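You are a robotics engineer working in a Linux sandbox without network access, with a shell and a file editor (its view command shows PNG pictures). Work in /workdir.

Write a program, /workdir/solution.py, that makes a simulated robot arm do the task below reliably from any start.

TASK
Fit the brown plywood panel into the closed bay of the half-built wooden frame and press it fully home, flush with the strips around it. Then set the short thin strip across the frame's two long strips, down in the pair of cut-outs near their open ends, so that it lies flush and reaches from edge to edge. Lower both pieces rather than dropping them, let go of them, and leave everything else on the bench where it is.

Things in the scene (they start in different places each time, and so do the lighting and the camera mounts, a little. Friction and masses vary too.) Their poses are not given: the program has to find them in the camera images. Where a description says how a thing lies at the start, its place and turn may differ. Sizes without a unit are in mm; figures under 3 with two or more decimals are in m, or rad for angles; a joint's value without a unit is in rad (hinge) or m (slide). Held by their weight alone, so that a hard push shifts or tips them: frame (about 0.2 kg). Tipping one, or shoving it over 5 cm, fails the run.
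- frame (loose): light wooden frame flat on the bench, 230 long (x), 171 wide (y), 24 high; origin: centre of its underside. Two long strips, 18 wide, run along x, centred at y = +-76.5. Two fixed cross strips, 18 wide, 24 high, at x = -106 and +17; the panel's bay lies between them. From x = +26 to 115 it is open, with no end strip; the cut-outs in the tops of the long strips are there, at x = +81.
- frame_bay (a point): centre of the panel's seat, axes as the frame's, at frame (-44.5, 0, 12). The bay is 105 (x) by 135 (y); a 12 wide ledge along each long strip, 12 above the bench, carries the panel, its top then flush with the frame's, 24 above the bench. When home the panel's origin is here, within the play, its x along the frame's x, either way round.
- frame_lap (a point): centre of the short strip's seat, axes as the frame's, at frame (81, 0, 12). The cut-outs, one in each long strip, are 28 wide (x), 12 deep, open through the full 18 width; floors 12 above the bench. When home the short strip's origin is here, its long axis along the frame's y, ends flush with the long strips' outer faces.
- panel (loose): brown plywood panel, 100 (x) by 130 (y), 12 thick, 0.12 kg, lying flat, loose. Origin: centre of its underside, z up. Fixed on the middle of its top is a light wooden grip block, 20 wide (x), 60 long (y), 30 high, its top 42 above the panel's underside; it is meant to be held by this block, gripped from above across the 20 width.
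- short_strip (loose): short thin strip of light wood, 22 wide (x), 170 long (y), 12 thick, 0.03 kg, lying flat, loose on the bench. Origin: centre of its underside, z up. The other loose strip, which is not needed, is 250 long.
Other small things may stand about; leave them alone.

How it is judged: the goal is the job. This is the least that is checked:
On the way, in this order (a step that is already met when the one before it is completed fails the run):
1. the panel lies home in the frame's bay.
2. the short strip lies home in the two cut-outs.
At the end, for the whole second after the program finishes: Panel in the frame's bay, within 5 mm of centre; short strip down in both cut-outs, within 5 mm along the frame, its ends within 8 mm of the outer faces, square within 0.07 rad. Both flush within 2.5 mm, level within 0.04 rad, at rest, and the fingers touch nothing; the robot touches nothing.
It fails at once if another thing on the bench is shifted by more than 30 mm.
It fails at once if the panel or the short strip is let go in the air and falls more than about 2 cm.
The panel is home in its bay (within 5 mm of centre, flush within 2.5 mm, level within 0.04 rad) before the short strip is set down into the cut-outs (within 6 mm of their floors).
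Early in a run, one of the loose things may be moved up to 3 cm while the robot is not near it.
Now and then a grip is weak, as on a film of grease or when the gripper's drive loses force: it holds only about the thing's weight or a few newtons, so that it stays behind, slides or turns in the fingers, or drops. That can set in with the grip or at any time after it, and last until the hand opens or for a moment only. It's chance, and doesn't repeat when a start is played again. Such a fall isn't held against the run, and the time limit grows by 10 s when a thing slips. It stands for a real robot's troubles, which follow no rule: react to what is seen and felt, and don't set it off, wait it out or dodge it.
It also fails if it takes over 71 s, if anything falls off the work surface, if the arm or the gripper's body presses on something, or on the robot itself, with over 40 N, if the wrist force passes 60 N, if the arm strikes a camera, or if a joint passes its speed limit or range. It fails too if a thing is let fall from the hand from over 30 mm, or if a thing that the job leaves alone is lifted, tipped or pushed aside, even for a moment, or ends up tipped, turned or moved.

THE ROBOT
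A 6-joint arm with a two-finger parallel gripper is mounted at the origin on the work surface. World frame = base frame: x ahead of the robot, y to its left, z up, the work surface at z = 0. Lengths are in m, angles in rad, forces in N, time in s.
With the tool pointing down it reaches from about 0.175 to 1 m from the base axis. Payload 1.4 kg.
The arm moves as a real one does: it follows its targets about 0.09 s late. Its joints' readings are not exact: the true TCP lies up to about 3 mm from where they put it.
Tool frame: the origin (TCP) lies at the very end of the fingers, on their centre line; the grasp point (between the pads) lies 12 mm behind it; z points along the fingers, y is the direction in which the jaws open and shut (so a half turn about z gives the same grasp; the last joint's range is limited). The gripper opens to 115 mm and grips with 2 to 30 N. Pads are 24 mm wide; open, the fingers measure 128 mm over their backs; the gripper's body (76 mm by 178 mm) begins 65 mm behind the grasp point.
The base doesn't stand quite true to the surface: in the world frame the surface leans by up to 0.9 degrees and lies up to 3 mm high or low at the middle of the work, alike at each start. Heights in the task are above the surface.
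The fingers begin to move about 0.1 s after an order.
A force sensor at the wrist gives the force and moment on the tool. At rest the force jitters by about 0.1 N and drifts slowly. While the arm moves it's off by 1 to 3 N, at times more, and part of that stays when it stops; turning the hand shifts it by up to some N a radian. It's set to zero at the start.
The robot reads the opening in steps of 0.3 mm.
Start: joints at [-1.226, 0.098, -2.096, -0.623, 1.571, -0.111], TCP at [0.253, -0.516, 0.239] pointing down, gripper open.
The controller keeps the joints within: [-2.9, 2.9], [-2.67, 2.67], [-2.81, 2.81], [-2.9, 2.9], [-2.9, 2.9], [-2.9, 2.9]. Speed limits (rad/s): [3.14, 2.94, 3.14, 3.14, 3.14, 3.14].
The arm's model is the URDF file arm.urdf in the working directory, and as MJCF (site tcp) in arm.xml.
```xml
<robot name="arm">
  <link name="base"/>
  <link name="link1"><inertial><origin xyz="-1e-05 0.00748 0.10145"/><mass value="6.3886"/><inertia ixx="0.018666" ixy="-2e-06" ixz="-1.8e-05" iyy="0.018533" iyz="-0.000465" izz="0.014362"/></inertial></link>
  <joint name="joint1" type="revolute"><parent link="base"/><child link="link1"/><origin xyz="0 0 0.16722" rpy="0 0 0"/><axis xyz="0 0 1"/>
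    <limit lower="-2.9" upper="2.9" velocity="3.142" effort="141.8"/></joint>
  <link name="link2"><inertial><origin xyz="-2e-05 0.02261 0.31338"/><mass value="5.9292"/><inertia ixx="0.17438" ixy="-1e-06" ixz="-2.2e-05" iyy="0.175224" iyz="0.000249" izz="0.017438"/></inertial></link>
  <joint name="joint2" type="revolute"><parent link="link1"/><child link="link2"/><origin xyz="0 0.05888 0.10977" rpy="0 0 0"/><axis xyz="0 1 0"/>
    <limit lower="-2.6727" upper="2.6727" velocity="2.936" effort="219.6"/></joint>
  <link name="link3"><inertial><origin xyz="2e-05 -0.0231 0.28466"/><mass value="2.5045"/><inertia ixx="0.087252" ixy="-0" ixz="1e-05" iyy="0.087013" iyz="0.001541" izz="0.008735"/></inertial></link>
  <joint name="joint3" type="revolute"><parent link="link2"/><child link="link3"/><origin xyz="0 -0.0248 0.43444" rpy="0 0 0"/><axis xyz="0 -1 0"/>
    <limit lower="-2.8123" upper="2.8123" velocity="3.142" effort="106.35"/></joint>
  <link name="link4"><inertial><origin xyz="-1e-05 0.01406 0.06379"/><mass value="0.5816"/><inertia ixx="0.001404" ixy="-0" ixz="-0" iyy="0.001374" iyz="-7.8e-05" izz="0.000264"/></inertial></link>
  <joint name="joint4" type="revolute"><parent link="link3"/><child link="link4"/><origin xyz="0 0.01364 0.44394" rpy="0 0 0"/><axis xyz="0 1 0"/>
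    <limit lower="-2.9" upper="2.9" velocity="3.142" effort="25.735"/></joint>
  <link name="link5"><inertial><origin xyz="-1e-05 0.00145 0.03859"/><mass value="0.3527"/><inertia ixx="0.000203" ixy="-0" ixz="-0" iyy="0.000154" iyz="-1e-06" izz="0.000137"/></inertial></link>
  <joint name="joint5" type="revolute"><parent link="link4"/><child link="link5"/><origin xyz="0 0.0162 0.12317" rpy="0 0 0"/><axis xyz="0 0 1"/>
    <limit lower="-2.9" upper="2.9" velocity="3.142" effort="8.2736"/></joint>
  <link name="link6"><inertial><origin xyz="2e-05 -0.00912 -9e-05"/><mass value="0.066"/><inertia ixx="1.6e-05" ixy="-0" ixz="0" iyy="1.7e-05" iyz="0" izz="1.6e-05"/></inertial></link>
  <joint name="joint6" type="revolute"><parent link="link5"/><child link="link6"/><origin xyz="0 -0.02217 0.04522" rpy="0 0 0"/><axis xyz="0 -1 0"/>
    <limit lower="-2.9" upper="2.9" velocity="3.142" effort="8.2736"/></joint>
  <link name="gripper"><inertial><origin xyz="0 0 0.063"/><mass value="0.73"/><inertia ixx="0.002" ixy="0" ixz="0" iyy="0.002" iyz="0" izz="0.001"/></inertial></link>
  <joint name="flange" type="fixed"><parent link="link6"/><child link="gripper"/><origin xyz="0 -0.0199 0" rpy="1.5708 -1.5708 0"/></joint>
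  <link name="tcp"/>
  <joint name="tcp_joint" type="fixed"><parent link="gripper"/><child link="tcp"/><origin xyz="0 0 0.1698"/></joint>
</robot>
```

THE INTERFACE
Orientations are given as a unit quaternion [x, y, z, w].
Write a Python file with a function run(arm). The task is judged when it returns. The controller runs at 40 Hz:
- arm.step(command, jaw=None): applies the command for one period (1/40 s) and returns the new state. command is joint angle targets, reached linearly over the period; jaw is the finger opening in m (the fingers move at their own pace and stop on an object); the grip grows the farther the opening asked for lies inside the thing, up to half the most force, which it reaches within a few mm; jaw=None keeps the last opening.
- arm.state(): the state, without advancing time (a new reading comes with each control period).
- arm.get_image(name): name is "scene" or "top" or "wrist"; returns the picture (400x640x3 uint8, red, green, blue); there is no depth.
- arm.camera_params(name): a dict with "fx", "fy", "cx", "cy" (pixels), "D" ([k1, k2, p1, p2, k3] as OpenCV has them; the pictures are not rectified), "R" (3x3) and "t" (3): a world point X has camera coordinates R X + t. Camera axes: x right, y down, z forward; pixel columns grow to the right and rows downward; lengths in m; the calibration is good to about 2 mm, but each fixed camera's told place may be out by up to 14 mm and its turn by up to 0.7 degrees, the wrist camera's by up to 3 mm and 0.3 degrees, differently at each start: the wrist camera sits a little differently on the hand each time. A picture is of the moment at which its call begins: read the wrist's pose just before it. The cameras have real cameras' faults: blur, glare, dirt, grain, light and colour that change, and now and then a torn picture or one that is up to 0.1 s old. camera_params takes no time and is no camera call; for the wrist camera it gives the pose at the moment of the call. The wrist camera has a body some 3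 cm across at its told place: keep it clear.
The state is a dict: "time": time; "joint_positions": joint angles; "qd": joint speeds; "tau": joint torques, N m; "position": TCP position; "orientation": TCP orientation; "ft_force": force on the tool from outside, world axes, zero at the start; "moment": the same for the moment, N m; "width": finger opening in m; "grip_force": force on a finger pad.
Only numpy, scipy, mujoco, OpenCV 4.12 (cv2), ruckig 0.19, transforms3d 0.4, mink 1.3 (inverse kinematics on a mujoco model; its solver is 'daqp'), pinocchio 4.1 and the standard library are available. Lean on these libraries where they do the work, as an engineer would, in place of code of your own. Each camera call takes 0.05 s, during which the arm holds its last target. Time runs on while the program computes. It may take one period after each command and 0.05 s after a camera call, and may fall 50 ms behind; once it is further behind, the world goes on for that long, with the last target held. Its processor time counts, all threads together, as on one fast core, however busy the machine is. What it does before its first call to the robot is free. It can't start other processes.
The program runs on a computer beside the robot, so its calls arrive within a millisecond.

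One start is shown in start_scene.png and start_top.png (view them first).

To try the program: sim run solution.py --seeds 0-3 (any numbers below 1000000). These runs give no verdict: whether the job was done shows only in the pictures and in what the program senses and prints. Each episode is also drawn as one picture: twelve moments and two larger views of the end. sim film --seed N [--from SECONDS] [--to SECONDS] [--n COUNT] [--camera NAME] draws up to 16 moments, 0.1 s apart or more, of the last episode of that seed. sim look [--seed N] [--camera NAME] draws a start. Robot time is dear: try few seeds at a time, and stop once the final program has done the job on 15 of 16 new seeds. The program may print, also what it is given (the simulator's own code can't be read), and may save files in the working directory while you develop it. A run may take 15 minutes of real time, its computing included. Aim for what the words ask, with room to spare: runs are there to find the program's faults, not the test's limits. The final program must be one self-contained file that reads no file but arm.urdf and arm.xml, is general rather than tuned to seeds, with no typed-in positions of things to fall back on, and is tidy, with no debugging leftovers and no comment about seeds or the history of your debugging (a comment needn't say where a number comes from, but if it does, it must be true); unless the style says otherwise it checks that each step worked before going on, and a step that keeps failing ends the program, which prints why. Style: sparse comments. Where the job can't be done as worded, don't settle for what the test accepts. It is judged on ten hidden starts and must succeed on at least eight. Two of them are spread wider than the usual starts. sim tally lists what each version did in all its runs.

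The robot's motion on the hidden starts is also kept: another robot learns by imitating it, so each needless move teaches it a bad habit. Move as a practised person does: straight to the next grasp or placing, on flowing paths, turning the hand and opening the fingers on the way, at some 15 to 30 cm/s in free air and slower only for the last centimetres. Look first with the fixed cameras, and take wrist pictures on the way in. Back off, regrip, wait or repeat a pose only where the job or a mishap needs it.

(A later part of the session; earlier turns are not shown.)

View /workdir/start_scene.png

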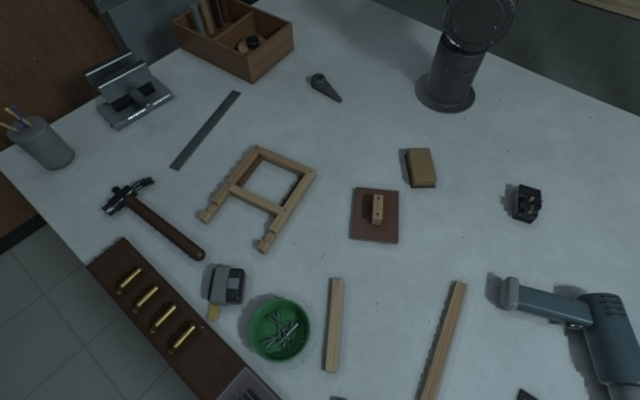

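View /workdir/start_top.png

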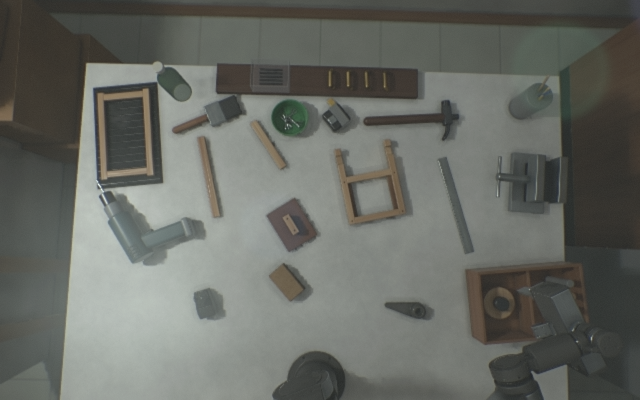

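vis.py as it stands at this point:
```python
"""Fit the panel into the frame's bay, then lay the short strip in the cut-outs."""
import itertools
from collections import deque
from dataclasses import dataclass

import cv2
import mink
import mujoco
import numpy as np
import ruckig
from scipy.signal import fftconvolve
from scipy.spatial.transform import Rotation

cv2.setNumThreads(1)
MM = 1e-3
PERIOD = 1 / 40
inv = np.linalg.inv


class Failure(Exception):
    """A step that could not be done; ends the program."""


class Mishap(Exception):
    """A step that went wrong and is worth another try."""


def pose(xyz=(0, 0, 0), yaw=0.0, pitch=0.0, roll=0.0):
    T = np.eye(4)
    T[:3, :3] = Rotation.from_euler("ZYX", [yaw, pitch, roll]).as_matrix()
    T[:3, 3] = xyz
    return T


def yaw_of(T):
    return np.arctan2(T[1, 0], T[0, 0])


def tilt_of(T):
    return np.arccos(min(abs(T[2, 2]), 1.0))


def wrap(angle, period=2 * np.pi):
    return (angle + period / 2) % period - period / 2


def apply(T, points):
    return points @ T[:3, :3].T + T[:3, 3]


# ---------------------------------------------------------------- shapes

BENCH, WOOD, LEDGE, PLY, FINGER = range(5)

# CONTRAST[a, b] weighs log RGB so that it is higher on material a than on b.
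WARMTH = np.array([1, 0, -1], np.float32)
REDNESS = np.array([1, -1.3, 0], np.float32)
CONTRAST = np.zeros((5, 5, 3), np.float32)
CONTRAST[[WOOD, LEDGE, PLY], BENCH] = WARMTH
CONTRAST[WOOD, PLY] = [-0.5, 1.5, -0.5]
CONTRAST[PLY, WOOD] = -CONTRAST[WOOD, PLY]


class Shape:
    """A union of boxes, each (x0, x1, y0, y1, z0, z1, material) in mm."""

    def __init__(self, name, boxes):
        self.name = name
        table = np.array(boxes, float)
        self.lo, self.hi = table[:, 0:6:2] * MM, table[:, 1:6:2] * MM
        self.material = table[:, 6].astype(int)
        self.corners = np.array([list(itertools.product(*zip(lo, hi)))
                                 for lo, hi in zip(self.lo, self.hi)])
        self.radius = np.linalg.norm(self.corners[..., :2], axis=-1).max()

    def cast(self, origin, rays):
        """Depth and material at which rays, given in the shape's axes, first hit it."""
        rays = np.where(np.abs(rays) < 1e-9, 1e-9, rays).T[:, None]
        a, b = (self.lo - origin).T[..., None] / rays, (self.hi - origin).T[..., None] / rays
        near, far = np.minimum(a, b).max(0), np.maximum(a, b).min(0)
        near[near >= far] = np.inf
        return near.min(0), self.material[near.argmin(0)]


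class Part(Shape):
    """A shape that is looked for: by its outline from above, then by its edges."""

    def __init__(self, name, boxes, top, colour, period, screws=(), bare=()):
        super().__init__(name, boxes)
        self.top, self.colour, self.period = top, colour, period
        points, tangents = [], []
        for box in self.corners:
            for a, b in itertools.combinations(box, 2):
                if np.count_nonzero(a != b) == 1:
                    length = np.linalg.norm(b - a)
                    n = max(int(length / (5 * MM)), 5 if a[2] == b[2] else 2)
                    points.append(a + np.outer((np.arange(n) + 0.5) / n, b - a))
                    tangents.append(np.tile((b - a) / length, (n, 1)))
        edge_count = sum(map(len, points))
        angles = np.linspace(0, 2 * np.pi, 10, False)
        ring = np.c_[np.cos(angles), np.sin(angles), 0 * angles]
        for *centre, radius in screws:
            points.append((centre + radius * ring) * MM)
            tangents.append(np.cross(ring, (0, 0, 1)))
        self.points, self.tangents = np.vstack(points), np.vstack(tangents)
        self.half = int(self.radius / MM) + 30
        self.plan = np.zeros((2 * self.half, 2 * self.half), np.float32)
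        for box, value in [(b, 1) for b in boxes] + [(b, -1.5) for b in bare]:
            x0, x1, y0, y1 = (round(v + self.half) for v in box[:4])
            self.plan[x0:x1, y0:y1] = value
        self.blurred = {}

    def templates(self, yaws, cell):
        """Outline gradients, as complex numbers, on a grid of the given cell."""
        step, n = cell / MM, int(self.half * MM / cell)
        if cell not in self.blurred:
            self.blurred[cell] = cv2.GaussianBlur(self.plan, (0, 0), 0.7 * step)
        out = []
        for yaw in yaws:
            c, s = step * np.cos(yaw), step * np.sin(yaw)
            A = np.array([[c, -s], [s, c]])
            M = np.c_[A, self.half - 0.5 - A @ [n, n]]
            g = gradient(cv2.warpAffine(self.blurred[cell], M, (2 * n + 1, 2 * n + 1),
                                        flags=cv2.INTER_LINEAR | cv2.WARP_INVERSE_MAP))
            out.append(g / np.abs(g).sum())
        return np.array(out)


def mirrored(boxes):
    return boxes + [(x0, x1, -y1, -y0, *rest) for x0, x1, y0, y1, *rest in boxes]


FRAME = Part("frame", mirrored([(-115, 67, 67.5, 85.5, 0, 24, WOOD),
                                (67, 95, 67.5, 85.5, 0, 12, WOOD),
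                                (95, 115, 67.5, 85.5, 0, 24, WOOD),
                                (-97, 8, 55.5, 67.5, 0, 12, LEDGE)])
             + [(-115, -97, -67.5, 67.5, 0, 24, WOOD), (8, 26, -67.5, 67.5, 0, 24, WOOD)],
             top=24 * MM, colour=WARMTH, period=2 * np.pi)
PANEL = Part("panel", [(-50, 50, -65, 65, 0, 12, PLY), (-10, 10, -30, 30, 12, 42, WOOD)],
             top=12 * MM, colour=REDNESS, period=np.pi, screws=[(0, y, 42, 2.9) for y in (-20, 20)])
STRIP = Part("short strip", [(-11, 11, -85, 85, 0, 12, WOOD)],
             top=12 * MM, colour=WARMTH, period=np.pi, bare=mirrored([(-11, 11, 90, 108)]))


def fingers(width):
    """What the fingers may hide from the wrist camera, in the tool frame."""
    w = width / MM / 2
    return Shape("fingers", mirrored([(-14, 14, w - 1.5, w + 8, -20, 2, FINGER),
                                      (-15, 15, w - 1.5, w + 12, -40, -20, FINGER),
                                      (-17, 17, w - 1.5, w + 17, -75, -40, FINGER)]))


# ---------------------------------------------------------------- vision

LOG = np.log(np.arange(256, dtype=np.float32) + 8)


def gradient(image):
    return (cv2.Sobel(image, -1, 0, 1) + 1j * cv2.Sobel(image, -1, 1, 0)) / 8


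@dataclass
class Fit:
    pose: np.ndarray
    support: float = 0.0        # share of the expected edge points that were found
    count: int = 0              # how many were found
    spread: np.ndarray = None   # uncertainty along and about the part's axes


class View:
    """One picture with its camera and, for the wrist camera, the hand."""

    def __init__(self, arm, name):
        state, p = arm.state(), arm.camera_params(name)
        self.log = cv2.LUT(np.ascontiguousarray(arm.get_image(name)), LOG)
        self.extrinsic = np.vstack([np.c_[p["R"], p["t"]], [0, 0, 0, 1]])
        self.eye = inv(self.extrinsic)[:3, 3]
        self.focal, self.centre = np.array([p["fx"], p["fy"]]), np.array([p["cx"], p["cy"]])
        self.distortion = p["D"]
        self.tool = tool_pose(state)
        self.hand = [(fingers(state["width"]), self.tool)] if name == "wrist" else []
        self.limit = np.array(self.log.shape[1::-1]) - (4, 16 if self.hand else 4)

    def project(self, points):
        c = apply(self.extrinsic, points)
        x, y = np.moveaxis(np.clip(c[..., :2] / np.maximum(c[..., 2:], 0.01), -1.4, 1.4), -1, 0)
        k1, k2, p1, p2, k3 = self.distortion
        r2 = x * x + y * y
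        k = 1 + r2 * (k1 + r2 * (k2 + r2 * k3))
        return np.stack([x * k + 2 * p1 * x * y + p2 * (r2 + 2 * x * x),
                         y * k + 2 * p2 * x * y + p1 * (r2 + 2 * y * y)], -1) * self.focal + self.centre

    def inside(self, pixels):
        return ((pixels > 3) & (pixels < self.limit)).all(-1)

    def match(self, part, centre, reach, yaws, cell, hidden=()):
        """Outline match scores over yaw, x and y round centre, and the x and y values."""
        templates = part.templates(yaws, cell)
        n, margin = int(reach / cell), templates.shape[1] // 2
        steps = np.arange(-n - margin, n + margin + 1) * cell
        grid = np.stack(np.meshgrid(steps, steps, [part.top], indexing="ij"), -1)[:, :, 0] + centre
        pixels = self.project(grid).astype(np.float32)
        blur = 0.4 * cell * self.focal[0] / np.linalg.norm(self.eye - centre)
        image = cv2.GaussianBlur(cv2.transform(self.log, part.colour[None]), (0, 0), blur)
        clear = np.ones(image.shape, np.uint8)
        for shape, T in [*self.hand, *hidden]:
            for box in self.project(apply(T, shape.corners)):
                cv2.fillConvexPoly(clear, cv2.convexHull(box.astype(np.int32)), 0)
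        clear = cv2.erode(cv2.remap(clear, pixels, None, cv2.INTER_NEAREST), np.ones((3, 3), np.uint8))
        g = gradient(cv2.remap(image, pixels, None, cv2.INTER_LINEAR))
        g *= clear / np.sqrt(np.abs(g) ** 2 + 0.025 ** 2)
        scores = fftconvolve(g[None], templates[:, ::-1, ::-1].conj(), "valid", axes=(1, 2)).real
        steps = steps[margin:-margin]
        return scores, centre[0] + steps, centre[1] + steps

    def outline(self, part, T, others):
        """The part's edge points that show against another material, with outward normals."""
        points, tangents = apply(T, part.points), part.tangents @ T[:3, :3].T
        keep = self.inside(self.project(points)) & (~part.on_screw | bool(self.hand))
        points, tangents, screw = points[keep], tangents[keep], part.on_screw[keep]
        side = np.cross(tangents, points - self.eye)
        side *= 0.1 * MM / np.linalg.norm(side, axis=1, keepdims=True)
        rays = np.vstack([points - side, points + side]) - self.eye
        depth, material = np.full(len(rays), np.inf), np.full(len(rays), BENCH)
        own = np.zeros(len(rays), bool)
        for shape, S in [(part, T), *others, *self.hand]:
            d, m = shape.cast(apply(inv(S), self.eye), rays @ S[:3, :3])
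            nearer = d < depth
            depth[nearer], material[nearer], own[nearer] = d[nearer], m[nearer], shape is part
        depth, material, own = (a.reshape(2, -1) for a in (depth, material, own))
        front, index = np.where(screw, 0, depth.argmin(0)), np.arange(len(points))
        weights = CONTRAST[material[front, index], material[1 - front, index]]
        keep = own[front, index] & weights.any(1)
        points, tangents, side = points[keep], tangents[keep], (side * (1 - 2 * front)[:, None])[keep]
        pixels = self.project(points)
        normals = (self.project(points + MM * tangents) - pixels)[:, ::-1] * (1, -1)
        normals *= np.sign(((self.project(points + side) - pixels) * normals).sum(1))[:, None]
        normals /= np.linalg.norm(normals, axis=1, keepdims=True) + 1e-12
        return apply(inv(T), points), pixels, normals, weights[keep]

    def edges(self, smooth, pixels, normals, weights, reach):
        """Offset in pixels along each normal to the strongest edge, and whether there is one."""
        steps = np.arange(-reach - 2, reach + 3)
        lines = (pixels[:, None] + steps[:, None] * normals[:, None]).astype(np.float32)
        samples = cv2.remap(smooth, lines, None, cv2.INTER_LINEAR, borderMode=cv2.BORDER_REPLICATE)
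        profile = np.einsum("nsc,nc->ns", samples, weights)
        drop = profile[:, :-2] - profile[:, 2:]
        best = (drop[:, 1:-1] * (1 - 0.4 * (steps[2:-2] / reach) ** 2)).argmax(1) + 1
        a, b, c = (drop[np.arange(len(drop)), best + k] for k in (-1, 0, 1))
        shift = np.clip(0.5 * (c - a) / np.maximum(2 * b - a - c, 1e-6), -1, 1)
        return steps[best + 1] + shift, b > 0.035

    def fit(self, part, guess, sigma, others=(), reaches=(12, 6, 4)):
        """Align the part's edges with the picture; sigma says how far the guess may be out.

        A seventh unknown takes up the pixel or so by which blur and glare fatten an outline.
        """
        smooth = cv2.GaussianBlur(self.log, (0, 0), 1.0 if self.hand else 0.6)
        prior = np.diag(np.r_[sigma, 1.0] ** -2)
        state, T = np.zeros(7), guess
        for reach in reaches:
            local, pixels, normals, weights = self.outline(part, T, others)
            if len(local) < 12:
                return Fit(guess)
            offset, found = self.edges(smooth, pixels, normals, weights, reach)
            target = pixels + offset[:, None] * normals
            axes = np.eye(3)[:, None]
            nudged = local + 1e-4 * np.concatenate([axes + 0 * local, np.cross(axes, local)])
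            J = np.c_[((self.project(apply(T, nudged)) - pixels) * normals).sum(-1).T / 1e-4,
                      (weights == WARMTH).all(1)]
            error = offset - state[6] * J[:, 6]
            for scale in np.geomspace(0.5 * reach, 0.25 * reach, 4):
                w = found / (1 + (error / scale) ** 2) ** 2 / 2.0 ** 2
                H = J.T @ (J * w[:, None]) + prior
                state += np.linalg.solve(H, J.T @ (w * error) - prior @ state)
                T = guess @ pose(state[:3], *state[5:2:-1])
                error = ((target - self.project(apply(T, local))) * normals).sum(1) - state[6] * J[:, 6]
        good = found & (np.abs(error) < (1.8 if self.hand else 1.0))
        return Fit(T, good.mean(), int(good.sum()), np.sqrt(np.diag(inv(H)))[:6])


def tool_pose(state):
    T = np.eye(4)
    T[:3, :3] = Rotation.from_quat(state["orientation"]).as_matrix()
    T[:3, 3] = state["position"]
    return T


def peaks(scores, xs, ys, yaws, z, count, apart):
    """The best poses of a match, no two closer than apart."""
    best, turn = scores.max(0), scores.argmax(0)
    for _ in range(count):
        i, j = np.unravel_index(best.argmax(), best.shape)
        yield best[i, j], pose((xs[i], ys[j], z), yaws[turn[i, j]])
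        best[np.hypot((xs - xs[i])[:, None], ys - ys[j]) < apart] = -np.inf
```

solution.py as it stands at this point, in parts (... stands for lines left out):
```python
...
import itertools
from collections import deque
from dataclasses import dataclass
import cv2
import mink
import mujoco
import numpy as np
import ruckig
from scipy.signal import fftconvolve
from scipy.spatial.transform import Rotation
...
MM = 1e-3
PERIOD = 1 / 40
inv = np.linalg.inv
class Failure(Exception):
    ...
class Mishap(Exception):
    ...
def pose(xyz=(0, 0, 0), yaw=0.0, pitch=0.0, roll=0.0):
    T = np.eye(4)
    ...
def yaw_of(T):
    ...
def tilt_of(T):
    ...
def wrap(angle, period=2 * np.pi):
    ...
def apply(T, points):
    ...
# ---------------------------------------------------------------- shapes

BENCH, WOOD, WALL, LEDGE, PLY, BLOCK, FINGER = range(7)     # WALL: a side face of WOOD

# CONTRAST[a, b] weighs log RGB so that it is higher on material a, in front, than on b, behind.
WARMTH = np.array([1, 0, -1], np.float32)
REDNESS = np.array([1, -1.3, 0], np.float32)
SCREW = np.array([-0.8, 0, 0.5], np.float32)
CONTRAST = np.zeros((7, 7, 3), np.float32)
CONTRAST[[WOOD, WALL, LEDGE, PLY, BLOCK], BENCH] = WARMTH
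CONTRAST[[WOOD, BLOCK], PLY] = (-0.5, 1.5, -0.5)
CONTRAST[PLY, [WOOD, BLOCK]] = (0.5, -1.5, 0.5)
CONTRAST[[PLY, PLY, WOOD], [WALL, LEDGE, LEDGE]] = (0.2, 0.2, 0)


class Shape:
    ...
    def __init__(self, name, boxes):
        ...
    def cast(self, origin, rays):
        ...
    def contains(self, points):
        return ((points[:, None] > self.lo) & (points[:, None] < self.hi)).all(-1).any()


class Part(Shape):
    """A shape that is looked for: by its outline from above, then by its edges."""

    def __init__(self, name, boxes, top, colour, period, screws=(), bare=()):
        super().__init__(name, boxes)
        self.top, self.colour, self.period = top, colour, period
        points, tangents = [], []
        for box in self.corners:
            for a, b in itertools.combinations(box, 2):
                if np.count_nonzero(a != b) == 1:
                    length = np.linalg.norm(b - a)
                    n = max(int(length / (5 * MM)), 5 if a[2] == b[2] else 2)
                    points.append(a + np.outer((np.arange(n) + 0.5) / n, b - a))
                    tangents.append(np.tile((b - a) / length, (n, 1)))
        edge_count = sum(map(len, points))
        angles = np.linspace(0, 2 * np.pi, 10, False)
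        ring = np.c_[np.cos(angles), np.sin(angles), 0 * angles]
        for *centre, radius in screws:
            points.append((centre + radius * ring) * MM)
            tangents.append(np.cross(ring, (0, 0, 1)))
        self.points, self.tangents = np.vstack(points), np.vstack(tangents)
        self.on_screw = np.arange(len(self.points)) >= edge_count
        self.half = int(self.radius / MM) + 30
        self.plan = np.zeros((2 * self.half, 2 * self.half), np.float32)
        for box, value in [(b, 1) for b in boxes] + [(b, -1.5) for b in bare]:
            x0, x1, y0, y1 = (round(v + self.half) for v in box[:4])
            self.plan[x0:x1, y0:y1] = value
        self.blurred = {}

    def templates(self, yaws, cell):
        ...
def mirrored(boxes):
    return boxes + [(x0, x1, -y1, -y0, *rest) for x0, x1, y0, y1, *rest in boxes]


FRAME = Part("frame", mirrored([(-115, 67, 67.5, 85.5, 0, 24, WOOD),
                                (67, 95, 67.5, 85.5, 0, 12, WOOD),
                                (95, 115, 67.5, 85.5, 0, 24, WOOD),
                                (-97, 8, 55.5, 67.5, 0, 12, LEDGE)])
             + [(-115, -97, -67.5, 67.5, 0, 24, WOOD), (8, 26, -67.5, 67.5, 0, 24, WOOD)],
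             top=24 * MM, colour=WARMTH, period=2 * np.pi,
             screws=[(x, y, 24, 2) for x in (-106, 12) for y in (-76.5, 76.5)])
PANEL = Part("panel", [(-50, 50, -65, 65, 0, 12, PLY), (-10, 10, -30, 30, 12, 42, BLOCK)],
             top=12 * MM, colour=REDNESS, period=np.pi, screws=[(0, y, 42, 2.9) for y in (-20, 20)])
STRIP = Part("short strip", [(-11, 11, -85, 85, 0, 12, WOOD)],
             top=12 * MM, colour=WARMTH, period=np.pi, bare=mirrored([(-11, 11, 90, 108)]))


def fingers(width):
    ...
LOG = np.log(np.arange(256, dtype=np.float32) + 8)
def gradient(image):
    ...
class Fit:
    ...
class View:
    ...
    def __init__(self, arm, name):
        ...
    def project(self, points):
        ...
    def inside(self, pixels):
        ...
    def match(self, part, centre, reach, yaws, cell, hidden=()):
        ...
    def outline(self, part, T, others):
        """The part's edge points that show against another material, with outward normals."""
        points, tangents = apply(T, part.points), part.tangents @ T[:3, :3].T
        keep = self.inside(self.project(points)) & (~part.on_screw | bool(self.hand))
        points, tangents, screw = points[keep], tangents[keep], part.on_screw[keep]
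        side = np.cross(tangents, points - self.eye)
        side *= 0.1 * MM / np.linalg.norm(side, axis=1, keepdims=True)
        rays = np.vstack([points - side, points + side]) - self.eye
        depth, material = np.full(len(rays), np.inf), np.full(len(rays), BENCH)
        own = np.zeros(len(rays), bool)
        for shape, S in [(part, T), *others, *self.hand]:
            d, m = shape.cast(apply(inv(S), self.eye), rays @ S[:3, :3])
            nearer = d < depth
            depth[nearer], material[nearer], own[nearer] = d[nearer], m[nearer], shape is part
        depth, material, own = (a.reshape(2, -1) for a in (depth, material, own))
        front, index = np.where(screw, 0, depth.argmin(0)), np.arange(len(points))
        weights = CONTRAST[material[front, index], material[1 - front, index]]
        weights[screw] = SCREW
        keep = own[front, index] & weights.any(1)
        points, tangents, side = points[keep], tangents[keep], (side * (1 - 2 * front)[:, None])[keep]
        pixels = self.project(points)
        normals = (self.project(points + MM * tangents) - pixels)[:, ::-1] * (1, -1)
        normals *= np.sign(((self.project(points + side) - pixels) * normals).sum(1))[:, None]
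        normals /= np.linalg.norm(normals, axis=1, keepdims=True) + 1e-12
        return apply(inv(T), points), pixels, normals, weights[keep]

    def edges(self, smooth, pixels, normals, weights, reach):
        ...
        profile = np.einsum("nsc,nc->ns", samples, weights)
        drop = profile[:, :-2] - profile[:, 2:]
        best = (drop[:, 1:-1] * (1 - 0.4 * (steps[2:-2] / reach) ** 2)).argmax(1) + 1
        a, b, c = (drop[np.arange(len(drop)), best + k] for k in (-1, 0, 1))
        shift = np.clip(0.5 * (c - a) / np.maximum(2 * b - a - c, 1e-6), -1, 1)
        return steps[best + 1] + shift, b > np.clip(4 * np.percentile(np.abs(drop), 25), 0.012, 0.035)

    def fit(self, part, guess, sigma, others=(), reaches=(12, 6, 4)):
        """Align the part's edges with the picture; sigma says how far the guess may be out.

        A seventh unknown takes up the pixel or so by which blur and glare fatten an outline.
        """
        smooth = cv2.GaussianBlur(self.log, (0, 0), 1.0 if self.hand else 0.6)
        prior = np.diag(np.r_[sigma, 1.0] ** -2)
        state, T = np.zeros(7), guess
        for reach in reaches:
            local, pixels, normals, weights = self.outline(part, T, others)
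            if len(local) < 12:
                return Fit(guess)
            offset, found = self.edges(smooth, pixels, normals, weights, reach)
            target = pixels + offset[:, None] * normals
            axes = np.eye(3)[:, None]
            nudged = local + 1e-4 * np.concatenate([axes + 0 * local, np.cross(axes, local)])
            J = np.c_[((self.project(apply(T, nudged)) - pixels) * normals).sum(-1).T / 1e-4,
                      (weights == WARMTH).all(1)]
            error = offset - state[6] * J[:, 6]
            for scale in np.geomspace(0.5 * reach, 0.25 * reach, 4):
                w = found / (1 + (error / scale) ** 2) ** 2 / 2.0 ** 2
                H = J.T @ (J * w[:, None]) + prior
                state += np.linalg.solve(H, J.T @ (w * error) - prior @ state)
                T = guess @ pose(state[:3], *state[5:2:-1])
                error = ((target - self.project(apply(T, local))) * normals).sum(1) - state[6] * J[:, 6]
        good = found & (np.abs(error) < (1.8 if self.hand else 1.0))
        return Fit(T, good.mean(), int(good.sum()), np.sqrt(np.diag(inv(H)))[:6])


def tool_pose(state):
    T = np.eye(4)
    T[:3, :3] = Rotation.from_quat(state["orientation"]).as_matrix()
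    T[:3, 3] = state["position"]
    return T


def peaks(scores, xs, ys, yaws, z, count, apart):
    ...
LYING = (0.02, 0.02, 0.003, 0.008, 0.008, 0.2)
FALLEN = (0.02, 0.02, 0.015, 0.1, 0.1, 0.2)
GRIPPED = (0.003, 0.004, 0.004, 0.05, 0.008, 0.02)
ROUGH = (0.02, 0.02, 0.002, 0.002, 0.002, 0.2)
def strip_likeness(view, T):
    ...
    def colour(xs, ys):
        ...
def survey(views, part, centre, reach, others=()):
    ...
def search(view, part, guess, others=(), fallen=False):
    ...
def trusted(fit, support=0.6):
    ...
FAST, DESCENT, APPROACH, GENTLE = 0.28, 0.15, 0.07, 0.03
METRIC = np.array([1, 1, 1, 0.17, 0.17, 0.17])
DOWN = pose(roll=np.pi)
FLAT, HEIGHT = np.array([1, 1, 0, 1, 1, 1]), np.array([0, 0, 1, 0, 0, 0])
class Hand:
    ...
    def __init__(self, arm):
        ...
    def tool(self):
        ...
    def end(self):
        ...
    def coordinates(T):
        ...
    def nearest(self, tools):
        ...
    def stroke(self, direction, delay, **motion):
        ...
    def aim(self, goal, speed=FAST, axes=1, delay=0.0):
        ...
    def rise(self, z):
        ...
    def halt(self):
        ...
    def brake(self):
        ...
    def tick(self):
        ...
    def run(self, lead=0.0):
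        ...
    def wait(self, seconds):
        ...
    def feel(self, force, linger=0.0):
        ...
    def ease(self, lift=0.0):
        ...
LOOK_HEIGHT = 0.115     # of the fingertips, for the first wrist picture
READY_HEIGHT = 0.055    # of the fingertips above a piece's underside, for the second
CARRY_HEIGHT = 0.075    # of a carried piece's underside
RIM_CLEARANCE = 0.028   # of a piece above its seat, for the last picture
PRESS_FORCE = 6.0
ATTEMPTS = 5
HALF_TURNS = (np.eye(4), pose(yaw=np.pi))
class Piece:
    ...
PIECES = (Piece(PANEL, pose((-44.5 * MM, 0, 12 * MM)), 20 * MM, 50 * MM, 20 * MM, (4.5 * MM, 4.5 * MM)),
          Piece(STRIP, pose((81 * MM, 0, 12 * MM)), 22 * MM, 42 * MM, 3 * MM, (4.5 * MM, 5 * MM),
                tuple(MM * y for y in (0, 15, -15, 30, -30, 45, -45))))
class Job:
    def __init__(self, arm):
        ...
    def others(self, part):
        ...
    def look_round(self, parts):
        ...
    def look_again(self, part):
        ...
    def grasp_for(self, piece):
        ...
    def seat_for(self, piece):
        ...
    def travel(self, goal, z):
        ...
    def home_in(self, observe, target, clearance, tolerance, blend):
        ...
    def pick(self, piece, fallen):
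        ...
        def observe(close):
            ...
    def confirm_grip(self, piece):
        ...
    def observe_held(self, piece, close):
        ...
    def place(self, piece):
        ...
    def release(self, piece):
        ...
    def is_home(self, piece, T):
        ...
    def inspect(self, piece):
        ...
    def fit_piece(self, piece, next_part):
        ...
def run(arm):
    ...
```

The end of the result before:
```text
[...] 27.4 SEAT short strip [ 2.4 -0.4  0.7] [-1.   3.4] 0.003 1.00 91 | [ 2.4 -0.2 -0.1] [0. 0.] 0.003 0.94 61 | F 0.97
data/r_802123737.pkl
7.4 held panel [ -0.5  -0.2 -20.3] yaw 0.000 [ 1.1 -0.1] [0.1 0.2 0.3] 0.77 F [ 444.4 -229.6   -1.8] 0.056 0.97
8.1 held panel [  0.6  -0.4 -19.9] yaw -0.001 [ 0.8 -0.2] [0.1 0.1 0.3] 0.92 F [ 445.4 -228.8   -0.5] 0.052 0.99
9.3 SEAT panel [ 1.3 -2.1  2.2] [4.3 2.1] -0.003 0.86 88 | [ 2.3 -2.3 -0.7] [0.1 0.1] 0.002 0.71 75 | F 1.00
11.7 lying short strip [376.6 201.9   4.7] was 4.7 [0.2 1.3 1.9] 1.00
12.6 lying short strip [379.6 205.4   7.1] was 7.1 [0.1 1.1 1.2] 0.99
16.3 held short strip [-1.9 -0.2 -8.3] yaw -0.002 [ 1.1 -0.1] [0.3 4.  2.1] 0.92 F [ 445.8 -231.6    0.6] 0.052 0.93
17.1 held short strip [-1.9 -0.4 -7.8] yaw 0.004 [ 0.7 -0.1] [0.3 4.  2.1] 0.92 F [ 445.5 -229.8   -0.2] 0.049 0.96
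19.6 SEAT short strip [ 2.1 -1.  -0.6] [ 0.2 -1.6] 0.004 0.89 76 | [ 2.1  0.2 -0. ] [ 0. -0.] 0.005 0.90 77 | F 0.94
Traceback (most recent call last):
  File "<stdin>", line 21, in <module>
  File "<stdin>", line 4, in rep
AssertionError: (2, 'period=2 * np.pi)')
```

```bash
cd /workdir; cat > ed.py <<'E'
class Ed:
    def __init__(s): s.s=open('/workdir/solution.py').read()
    def rep(s,a,b):
        assert s.s.count(a)==1,(s.s.count(a),a); s.s=s.s.replace(a,b)
    def between(s,a,b,new):
        i=s.s.index(a); j=s.s.index(b,i); s.s=s.s[:i]+new+s.s[j:]
    def save(s): open('/workdir/solution.py','w').write(s.s)
E
python - <<'E'
from ed import Ed
e=Ed(); rep=e.rep; between=e.between
rep("CONTRAST = np.zeros((7","SCREW = np.array([-0.8, 0, 0.5], np.float32)\nCONTRAST = np.zeros((7")
rep("period, bare=()):","period, screws=(), bare=()):")
rep('''        self.points, self.tangents = np.vstack(points), np.vstack(tangents)
''','''        edge_count = sum(map(len, points))
        angles = np.linspace(0, 2 * np.pi, 10, False)
        ring = np.c_[np.cos(angles), np.sin(angles), 0 * angles]
        for *centre, radius in screws:
            points.append((centre + radius * ring) * MM)
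            tangents.append(np.cross(ring, (0, 0, 1)))
        self.points, self.tangents = np.vstack(points), np.vstack(tangents)
        self.on_screw = np.arange(len(self.points)) >= edge_count
''')
rep("WARMTH, period=2 * np.pi)","WARMTH, period=2 * np.pi,\n             screws=[(x, y, 24, 2) for x in (-106, 12) for y in (-76.5, 76.5)])")
rep("colour=REDNESS, period=np.pi)","colour=REDNESS, period=np.pi, screws=[(0, y, 42, 2.9) for y in (-20, 20)])")
rep('''        keep = self.inside(self.project(points))
        points, tangents = points[keep], tangents[keep]
''','''        keep = self.inside(self.project(points)) & (~part.on_screw | bool(self.hand))
        points, tangents, screw = points[keep], tangents[keep], part.on_screw[keep]
''')
rep('''        front, index = depth.argmin(0), np.arange(len(points))
        weights = CONTRAST[material[front, index], material[1 - front, index]]
''','''        front, index = np.where(screw, 0, depth.argmin(0)), np.arange(len(points))
        weights = CONTRAST[material[front, index], material[1 - front, index]]
        weights[screw] = SCREW
''')
between("    def fit(self","def tool_pose",'''    def fit(self, part, guess, sigma, others=(), reaches=(12, 6, 4)):
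        """Align the part's edges with the picture; sigma says how far the guess may be out.

        A seventh unknown takes up the pixel or so by which blur and glare fatten an outline.
        """
        smooth = cv2.GaussianBlur(self.log, (0, 0), 1.0 if self.hand else 0.6)
        prior = np.diag(np.r_[sigma, 1.0] ** -2)
        state, T = np.zeros(7), guess
        for reach in reaches:
            local, pixels, normals, weights = self.outline(part, T, others)
            if len(local) < 12:
                return Fit(guess)
            offset, found = self.edges(smooth, pixels, normals, weights, reach)
            target = pixels + offset[:, None] * normals
            axes = np.eye(3)[:, None]
            nudged = local + 1e-4 * np.concatenate([axes + 0 * local, np.cross(axes, local)])
            J = np.c_[((self.project(apply(T, nudged)) - pixels) * normals).sum(-1).T / 1e-4,
                      (weights == WARMTH).all(1)]
            error = offset - state[6] * J[:, 6]
            for scale in np.geomspace(0.5 * reach, 0.25 * reach, 4):
                w = found / (1 + (error / scale) ** 2) ** 2 / 2.0 ** 2
                H = J.T @ (J * w[:, None]) + prior
                state += np.linalg.solve(H, J.T @ (w * error) - prior @ state)
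                T = guess @ pose(state[:3], *state[5:2:-1])
                error = ((target - self.project(apply(T, local))) * normals).sum(1) - state[6] * J[:, 6]
        good = found & (np.abs(error) < (1.8 if self.hand else 1.0))
        return Fit(T, good.mean(), int(good.sum()), np.sqrt(np.diag(inv(H)))[:6])


''')
e.save()
E
python refit.py data/r_844929843.pkl data/r_831846046.pkl data/r_835400821.pkl data/r_802123737.pkl
```

```text
data/r_844929843.pkl
7.3 held panel [ -0.2  -1.2 -19.3] yaw 0.006 [ 2.  -0.1] [0.1 0.2 0.5] 0.81 F [575.1 -85.5  -5.4] -0.251 0.74
8.0 held panel [  1.1  -1.1 -19. ] yaw 0.005 [1. 0.] [0.1 0.1 0.5] 0.80 F [577.2 -83.5  -3.4] -0.267 0.64
9.1 SEAT panel [ 2.4 -0.7  1. ] [2.1 1.2] -0.001 0.78 98 | [ 2.8 -0.7  0.1] [ 0.2 -0. ] 0.008 0.78 105 | F 0.97
10.6 lying short strip [415.3  63.1   1.9] was 2.5 [0.2 0.8 1.7] 1.00
11.5 lying short strip [416.   63.3   0.3] was 2.4 [0.2 0.7 2.8] 1.00
14.6 held short strip [ 0.2 -1.1 -4.3] yaw -0.006 [-0.1 -0.1] [0.4 4.  3. ] 0.79 F [576.6 -84.6  -0.5] -0.270 0.75
15.3 held short strip [ 0.2 -1.4 -4.3] yaw 0.005 [-0.9 -0.1] [0.4 4.  3. ] 0.92 F [576.8 -84.   -1.1] -0.266 0.95
17.7 SEAT short strip [3.9 0.7 3.6] [-3.6 -5.3] -0.005 0.76 52 | [ 3.9  0.6 -0. ] [-0. -0.] -0.005 0.69 58 | F 0.81
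17.9 SEAT short strip [3.4 0.5 2.6] [-3.3 -4.9] -0.010 0.90 63 | [ 3.2 -0.  -0. ] [-0. -0.] -0.008 0.80 71 | F 0.82
22.9 held short strip [ 0.1 -1.6 -6.6] yaw 0.000 [ 1.7 -0.1] [0.4 4.  3.1] 0.97 F [577.7 -84.8  -1.8] -0.263 0.90
23.6 held short strip [ 0.1 -1.6 -5.6] yaw -0.003 [ 0.8 -0.1] [0.3 4.  3. ] 1.00 F [578.4 -84.6  -0.6] -0.266 0.95
25.9 SEAT short strip [2.8 1.7 1.1] [-0.6 -5.4] 0.006 0.88 83 | [2.7 1.2 0. ] [-0. -0.] 0.006 0.85 73 | F 0.87
26.1 SEAT short strip [2.9 1.8 1.6] [-0.7 -5.5] 0.003 0.90 84 | [2.8 1.2 0. ] [-0. -0.] 0.004 0.86 74 | F 0.84
30.9 held short strip [-0.  -1.6 -5. ] yaw -0.001 [ 0.4 -0.1] [0.4 4.  3. ] 0.89 F [594.6 -90.2  -5.1] -0.260 0.35
31.9 held short strip [-0.  -1.5 -5. ] yaw -0.002 [ 0.6 -0.1] [0.4 4.  3. ] 0.89 F [578.8 -85.8  -0.2] -0.262 0.87
32.1 held short strip [-0.  -1.6 -5. ] yaw -0.001 [ 0.2 -0.1] [0.4 4.  3. ] 0.92 F [595.4 -90.6  -1.9] -0.257 0.43
32.3 held short strip [-0.  -1.6 -5. ] yaw -0.001 [ 0.4 -0.1] [0.4 4.  3. ] 0.92 F [595.4 -90.6  -2. ] -0.257 0.43
32.6 held short strip [-0.  -1.5 -4.9] yaw -0.002 [ 0.6 -0.1] [0.4 4.  3. ] 0.89 F [595.4 -90.6  -1.9] -0.257 0.44
data/r_831846046.pkl
7.7 held panel [  0.1   1.4 -19.4] yaw -0.002 [0.2 0.5] [0.1 0.3 0.5] 0.81 F [ 531.9 -187.7    1.4] 0.254 0.81
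8.4 held panel [  0.5   1.3 -19.2] yaw 0.003 [-0.6  0.6] [0.1 0.2 0.4] 0.83 F [ 531.2 -186.8   -1.6] 0.258 0.97
9.8 SEAT panel [ 1.2 -0.9  5.6] [ 3.  -6.2] 0.001 0.65 76 | [ 2.7 -1.  -0.2] [ 0. -0.] 0.001 0.68 70 | F 1.00
10.9 SEAT panel [ 2.2 -0.4 -1. ] [ 2.6 -1.6] 0.001 0.90 148 | [ 2.8 -0.6 -0.2] [0.1 0. ] -0.005 0.87 111 | F 0.90
15.1 held panel [  1.7   1.6 -19.9] yaw -0.001 [-6.   0.1] [0.1 0.2 0.4] 0.82 F [ 534.5 -186.3    1.4] 0.256 0.84
15.8 held panel [  1.9   1.6 -19.6] yaw 0.001 [-6.1  0. ] [0.1 0.2 0.3] 0.84 F [ 533.2 -186.1   -1.4] 0.259 0.96
17.2 SEAT panel [ 1.7 -0.5  0.1] [ 1.4 -1.1] 0.006 0.79 96 | [ 1.8 -0.5 -0.3] [ 0.1 -0.1] 0.003 0.73 88 | F 1.00
18.4 SEAT panel [ 1.7 -0.3 -0.4] [ 2.  -0.9] 0.004 0.97 142 | [ 2.  -0.4 -0.1] [ 0.1 -0.1] -0.001 0.92 135 | F 1.00
20.3 lying short strip [499.5 198.6   2.6] was 4.1 [0.2 0.4 1.5] 0.94
21.2 lying short strip [502.  199.6   0.8] was 4.7 [0.2 9.9 2.8] 1.00
24.6 held short strip [-1.5  1.6 -6.2] yaw 0.005 [ 1.8 -0.1] [0.4 4.  3.1] 1.00 F [ 532.1 -193.2   -0.4] 0.264 0.94
25.4 held short strip [-0.2  1.6 -6.2] yaw 0.005 [ 2.  -0.1] [0.4 4.  3.1] 0.96 F [ 530.9 -192.1   -2.7] 0.260 0.88
25.9 held short strip [ 2.7  1.7 -6.3] yaw 0.005 [ 1.9 -0.1] [0.4 4.  3.1] 1.00 F [ 531.5 -191.9   -1.2] 0.260 0.96
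28.5 SEAT short strip [ 0.9 -0.7  3.1] [1.5 1.2] 0.005 0.99 89 | [ 0.8 -3.1  0. ] [0. 0.] 0.004 1.00 61 | F 0.94
28.6 SEAT short strip [ 0.9 -0.6  3.3] [1.3 1. ] 0.004 0.99 90 | [ 0.8 -3.   0. ] [0. 0.] 0.003 0.98 60 | F 0.96
32.8 held short strip [-0.3  1.8 -4.4] yaw 0.007 [ 0.6 -0. ] [0.5 4.  3. ] 1.00 F [ 531.4 -192.     3.7] 0.263 1.00
33.9 held short strip [-0.1  1.9 -4.5] yaw 0.006 [ 0.5 -0. ] [0.4 4.  3. ] 1.00 F [ 531.2 -192.    -1.3] 0.260 0.99
34.7 held short strip [-0.1  1.9 -4.4] yaw 0.005 [ 0.6 -0. ] [0.4 4.  3. ] 1.00 F [ 531.7 -191.9   -1.1] 0.261 0.73
37.1 SEAT short strip [ 2.3 -2.4  0.4] [1.  0.5] 0.002 0.98 84 | [ 2.4 -2.9  0. ] [-0.  0.] 0.001 0.98 60 | F 0.95
data/r_835400821.pkl
7.5 held panel [ -1.   -0.9 -20. ] yaw -0.002 [2.2 0.3] [0.1 0.3 0.4] 0.86 F [ 450.6 -134.9    2.9] -0.257 0.78
8.2 held panel [ -0.3  -0.9 -19.6] yaw -0.001 [1.  0.2] [0.1 0.2 0.3] 1.00 F [ 454.8 -128.5    0.5] -0.226 0.55
9.7 SEAT panel [-1.6 -1.3 -1.7] [-0.6  7.3] 0.002 0.54 61 | [-1.9 -1.   0.1] [-0.  0.] 0.002 0.55 62 | F 0.61
10.9 SEAT panel [-1.7 -0.9  7.1] [ 5.4 -2.1] 0.006 0.32 45 | [ 0.1 -0.1 -0. ] [ 0. -0.] -0.010 0.18 27 | F 0.50
15.0 held panel [ -4.7  -1.  -22.7] yaw -0.001 [9.8 0.4] [0.1 0.2 0.5] 0.95 F [ 442.4 -124.7   -3.8] -0.260 0.89
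15.7 held panel [ -4.6  -0.9 -22.4] yaw -0.002 [9.8 0.2] [0.1 0.2 0.4] 1.00 F [ 443.1 -125.8   -2.4] -0.262 0.99
17.1 SEAT panel [-0.6 -0.2  2.8] [-3. -2.] 0.008 0.70 81 | [-1.4 -0.3  0. ] [0. 0.] 0.013 0.72 84 | F 1.00
19.3 lying short strip [360.9 238.6  -0.8] was 1.3 [0.2 0.5 1.4] 0.97
20.1 lying short strip [362.  239.4   0.2] was 1.8 [0.2 2.7 2.8] 1.00
23.7 held short strip [-0.1 -0.8 -4.4] yaw 0.000 [-0.7 -0. ] [0.4 4.  3. ] 1.00 F [ 446.3 -134.7    3. ] -0.274 0.92
24.4 held short strip [-0.1 -0.6 -3.9] yaw -0.003 [-0.4 -0. ] [0.4 4.  3. ] 1.00 F [ 442.8 -125.4   -1.1] -0.260 0.99
25.0 held short strip [-0.1 -0.6 -4. ] yaw -0.003 [ 0.3 -0. ] [0.4 4.  3. ] 1.00 F [ 442.8 -125.4   -1.2] -0.260 0.98
27.4 SEAT short strip [ 2.7 -0.2 -1.9] [-1.1  0.3] 0.004 1.00 87 | [ 2.6 -0.3 -0. ] [0. 0.] 0.003 0.98 64 | F 0.94
data/r_802123737.pkl
7.4 held panel [ -0.4  -0.3 -20.1] yaw 0.001 [ 1.4 -0.1] [0.2 0.3 0.5] 0.83 F [ 444.3 -229.7   -1.9] 0.056 0.91
8.1 held panel [  0.6  -0.4 -19.8] yaw -0.001 [ 0.5 -0.1] [0.1 0.2 0.3] 0.93 F [ 445.4 -228.8   -0.7] 0.051 0.96
9.3 SEAT panel [ 1.3 -2.2  2.1] [4.3 1.4] -0.002 0.84 102 | [ 2.6 -2.2  0. ] [-0.  0.] 0.001 0.66 84 | F 0.99
11.7 lying short strip [375.2 200.3   0.5] was 4.7 [0.3 1.8 2.9] 1.00
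12.6 lying short strip [379.6 206.2   1.4] was 7.1 [ 0.2 19.8  2.8] 0.95
16.3 held short strip [-1.9 -0.4 -5.8] yaw -0.003 [ 0.7 -0.1] [0.4 4.  3.1] 1.00 F [ 445.9 -231.5    0.8] 0.052 0.91
17.1 held short strip [-1.9 -0.5 -5.5] yaw 0.002 [ 0.3 -0.1] [0.4 4.  3.1] 0.92 F [ 445.8 -229.8    0.1] 0.050 0.98
19.6 SEAT short strip [ 2.1 -0.7 -0.1] [ 0.1 -1.2] 0.003 0.91 77 | [ 2.  0. -0.] [ 0. -0.] 0.004 0.90 77 | F 0.94
```

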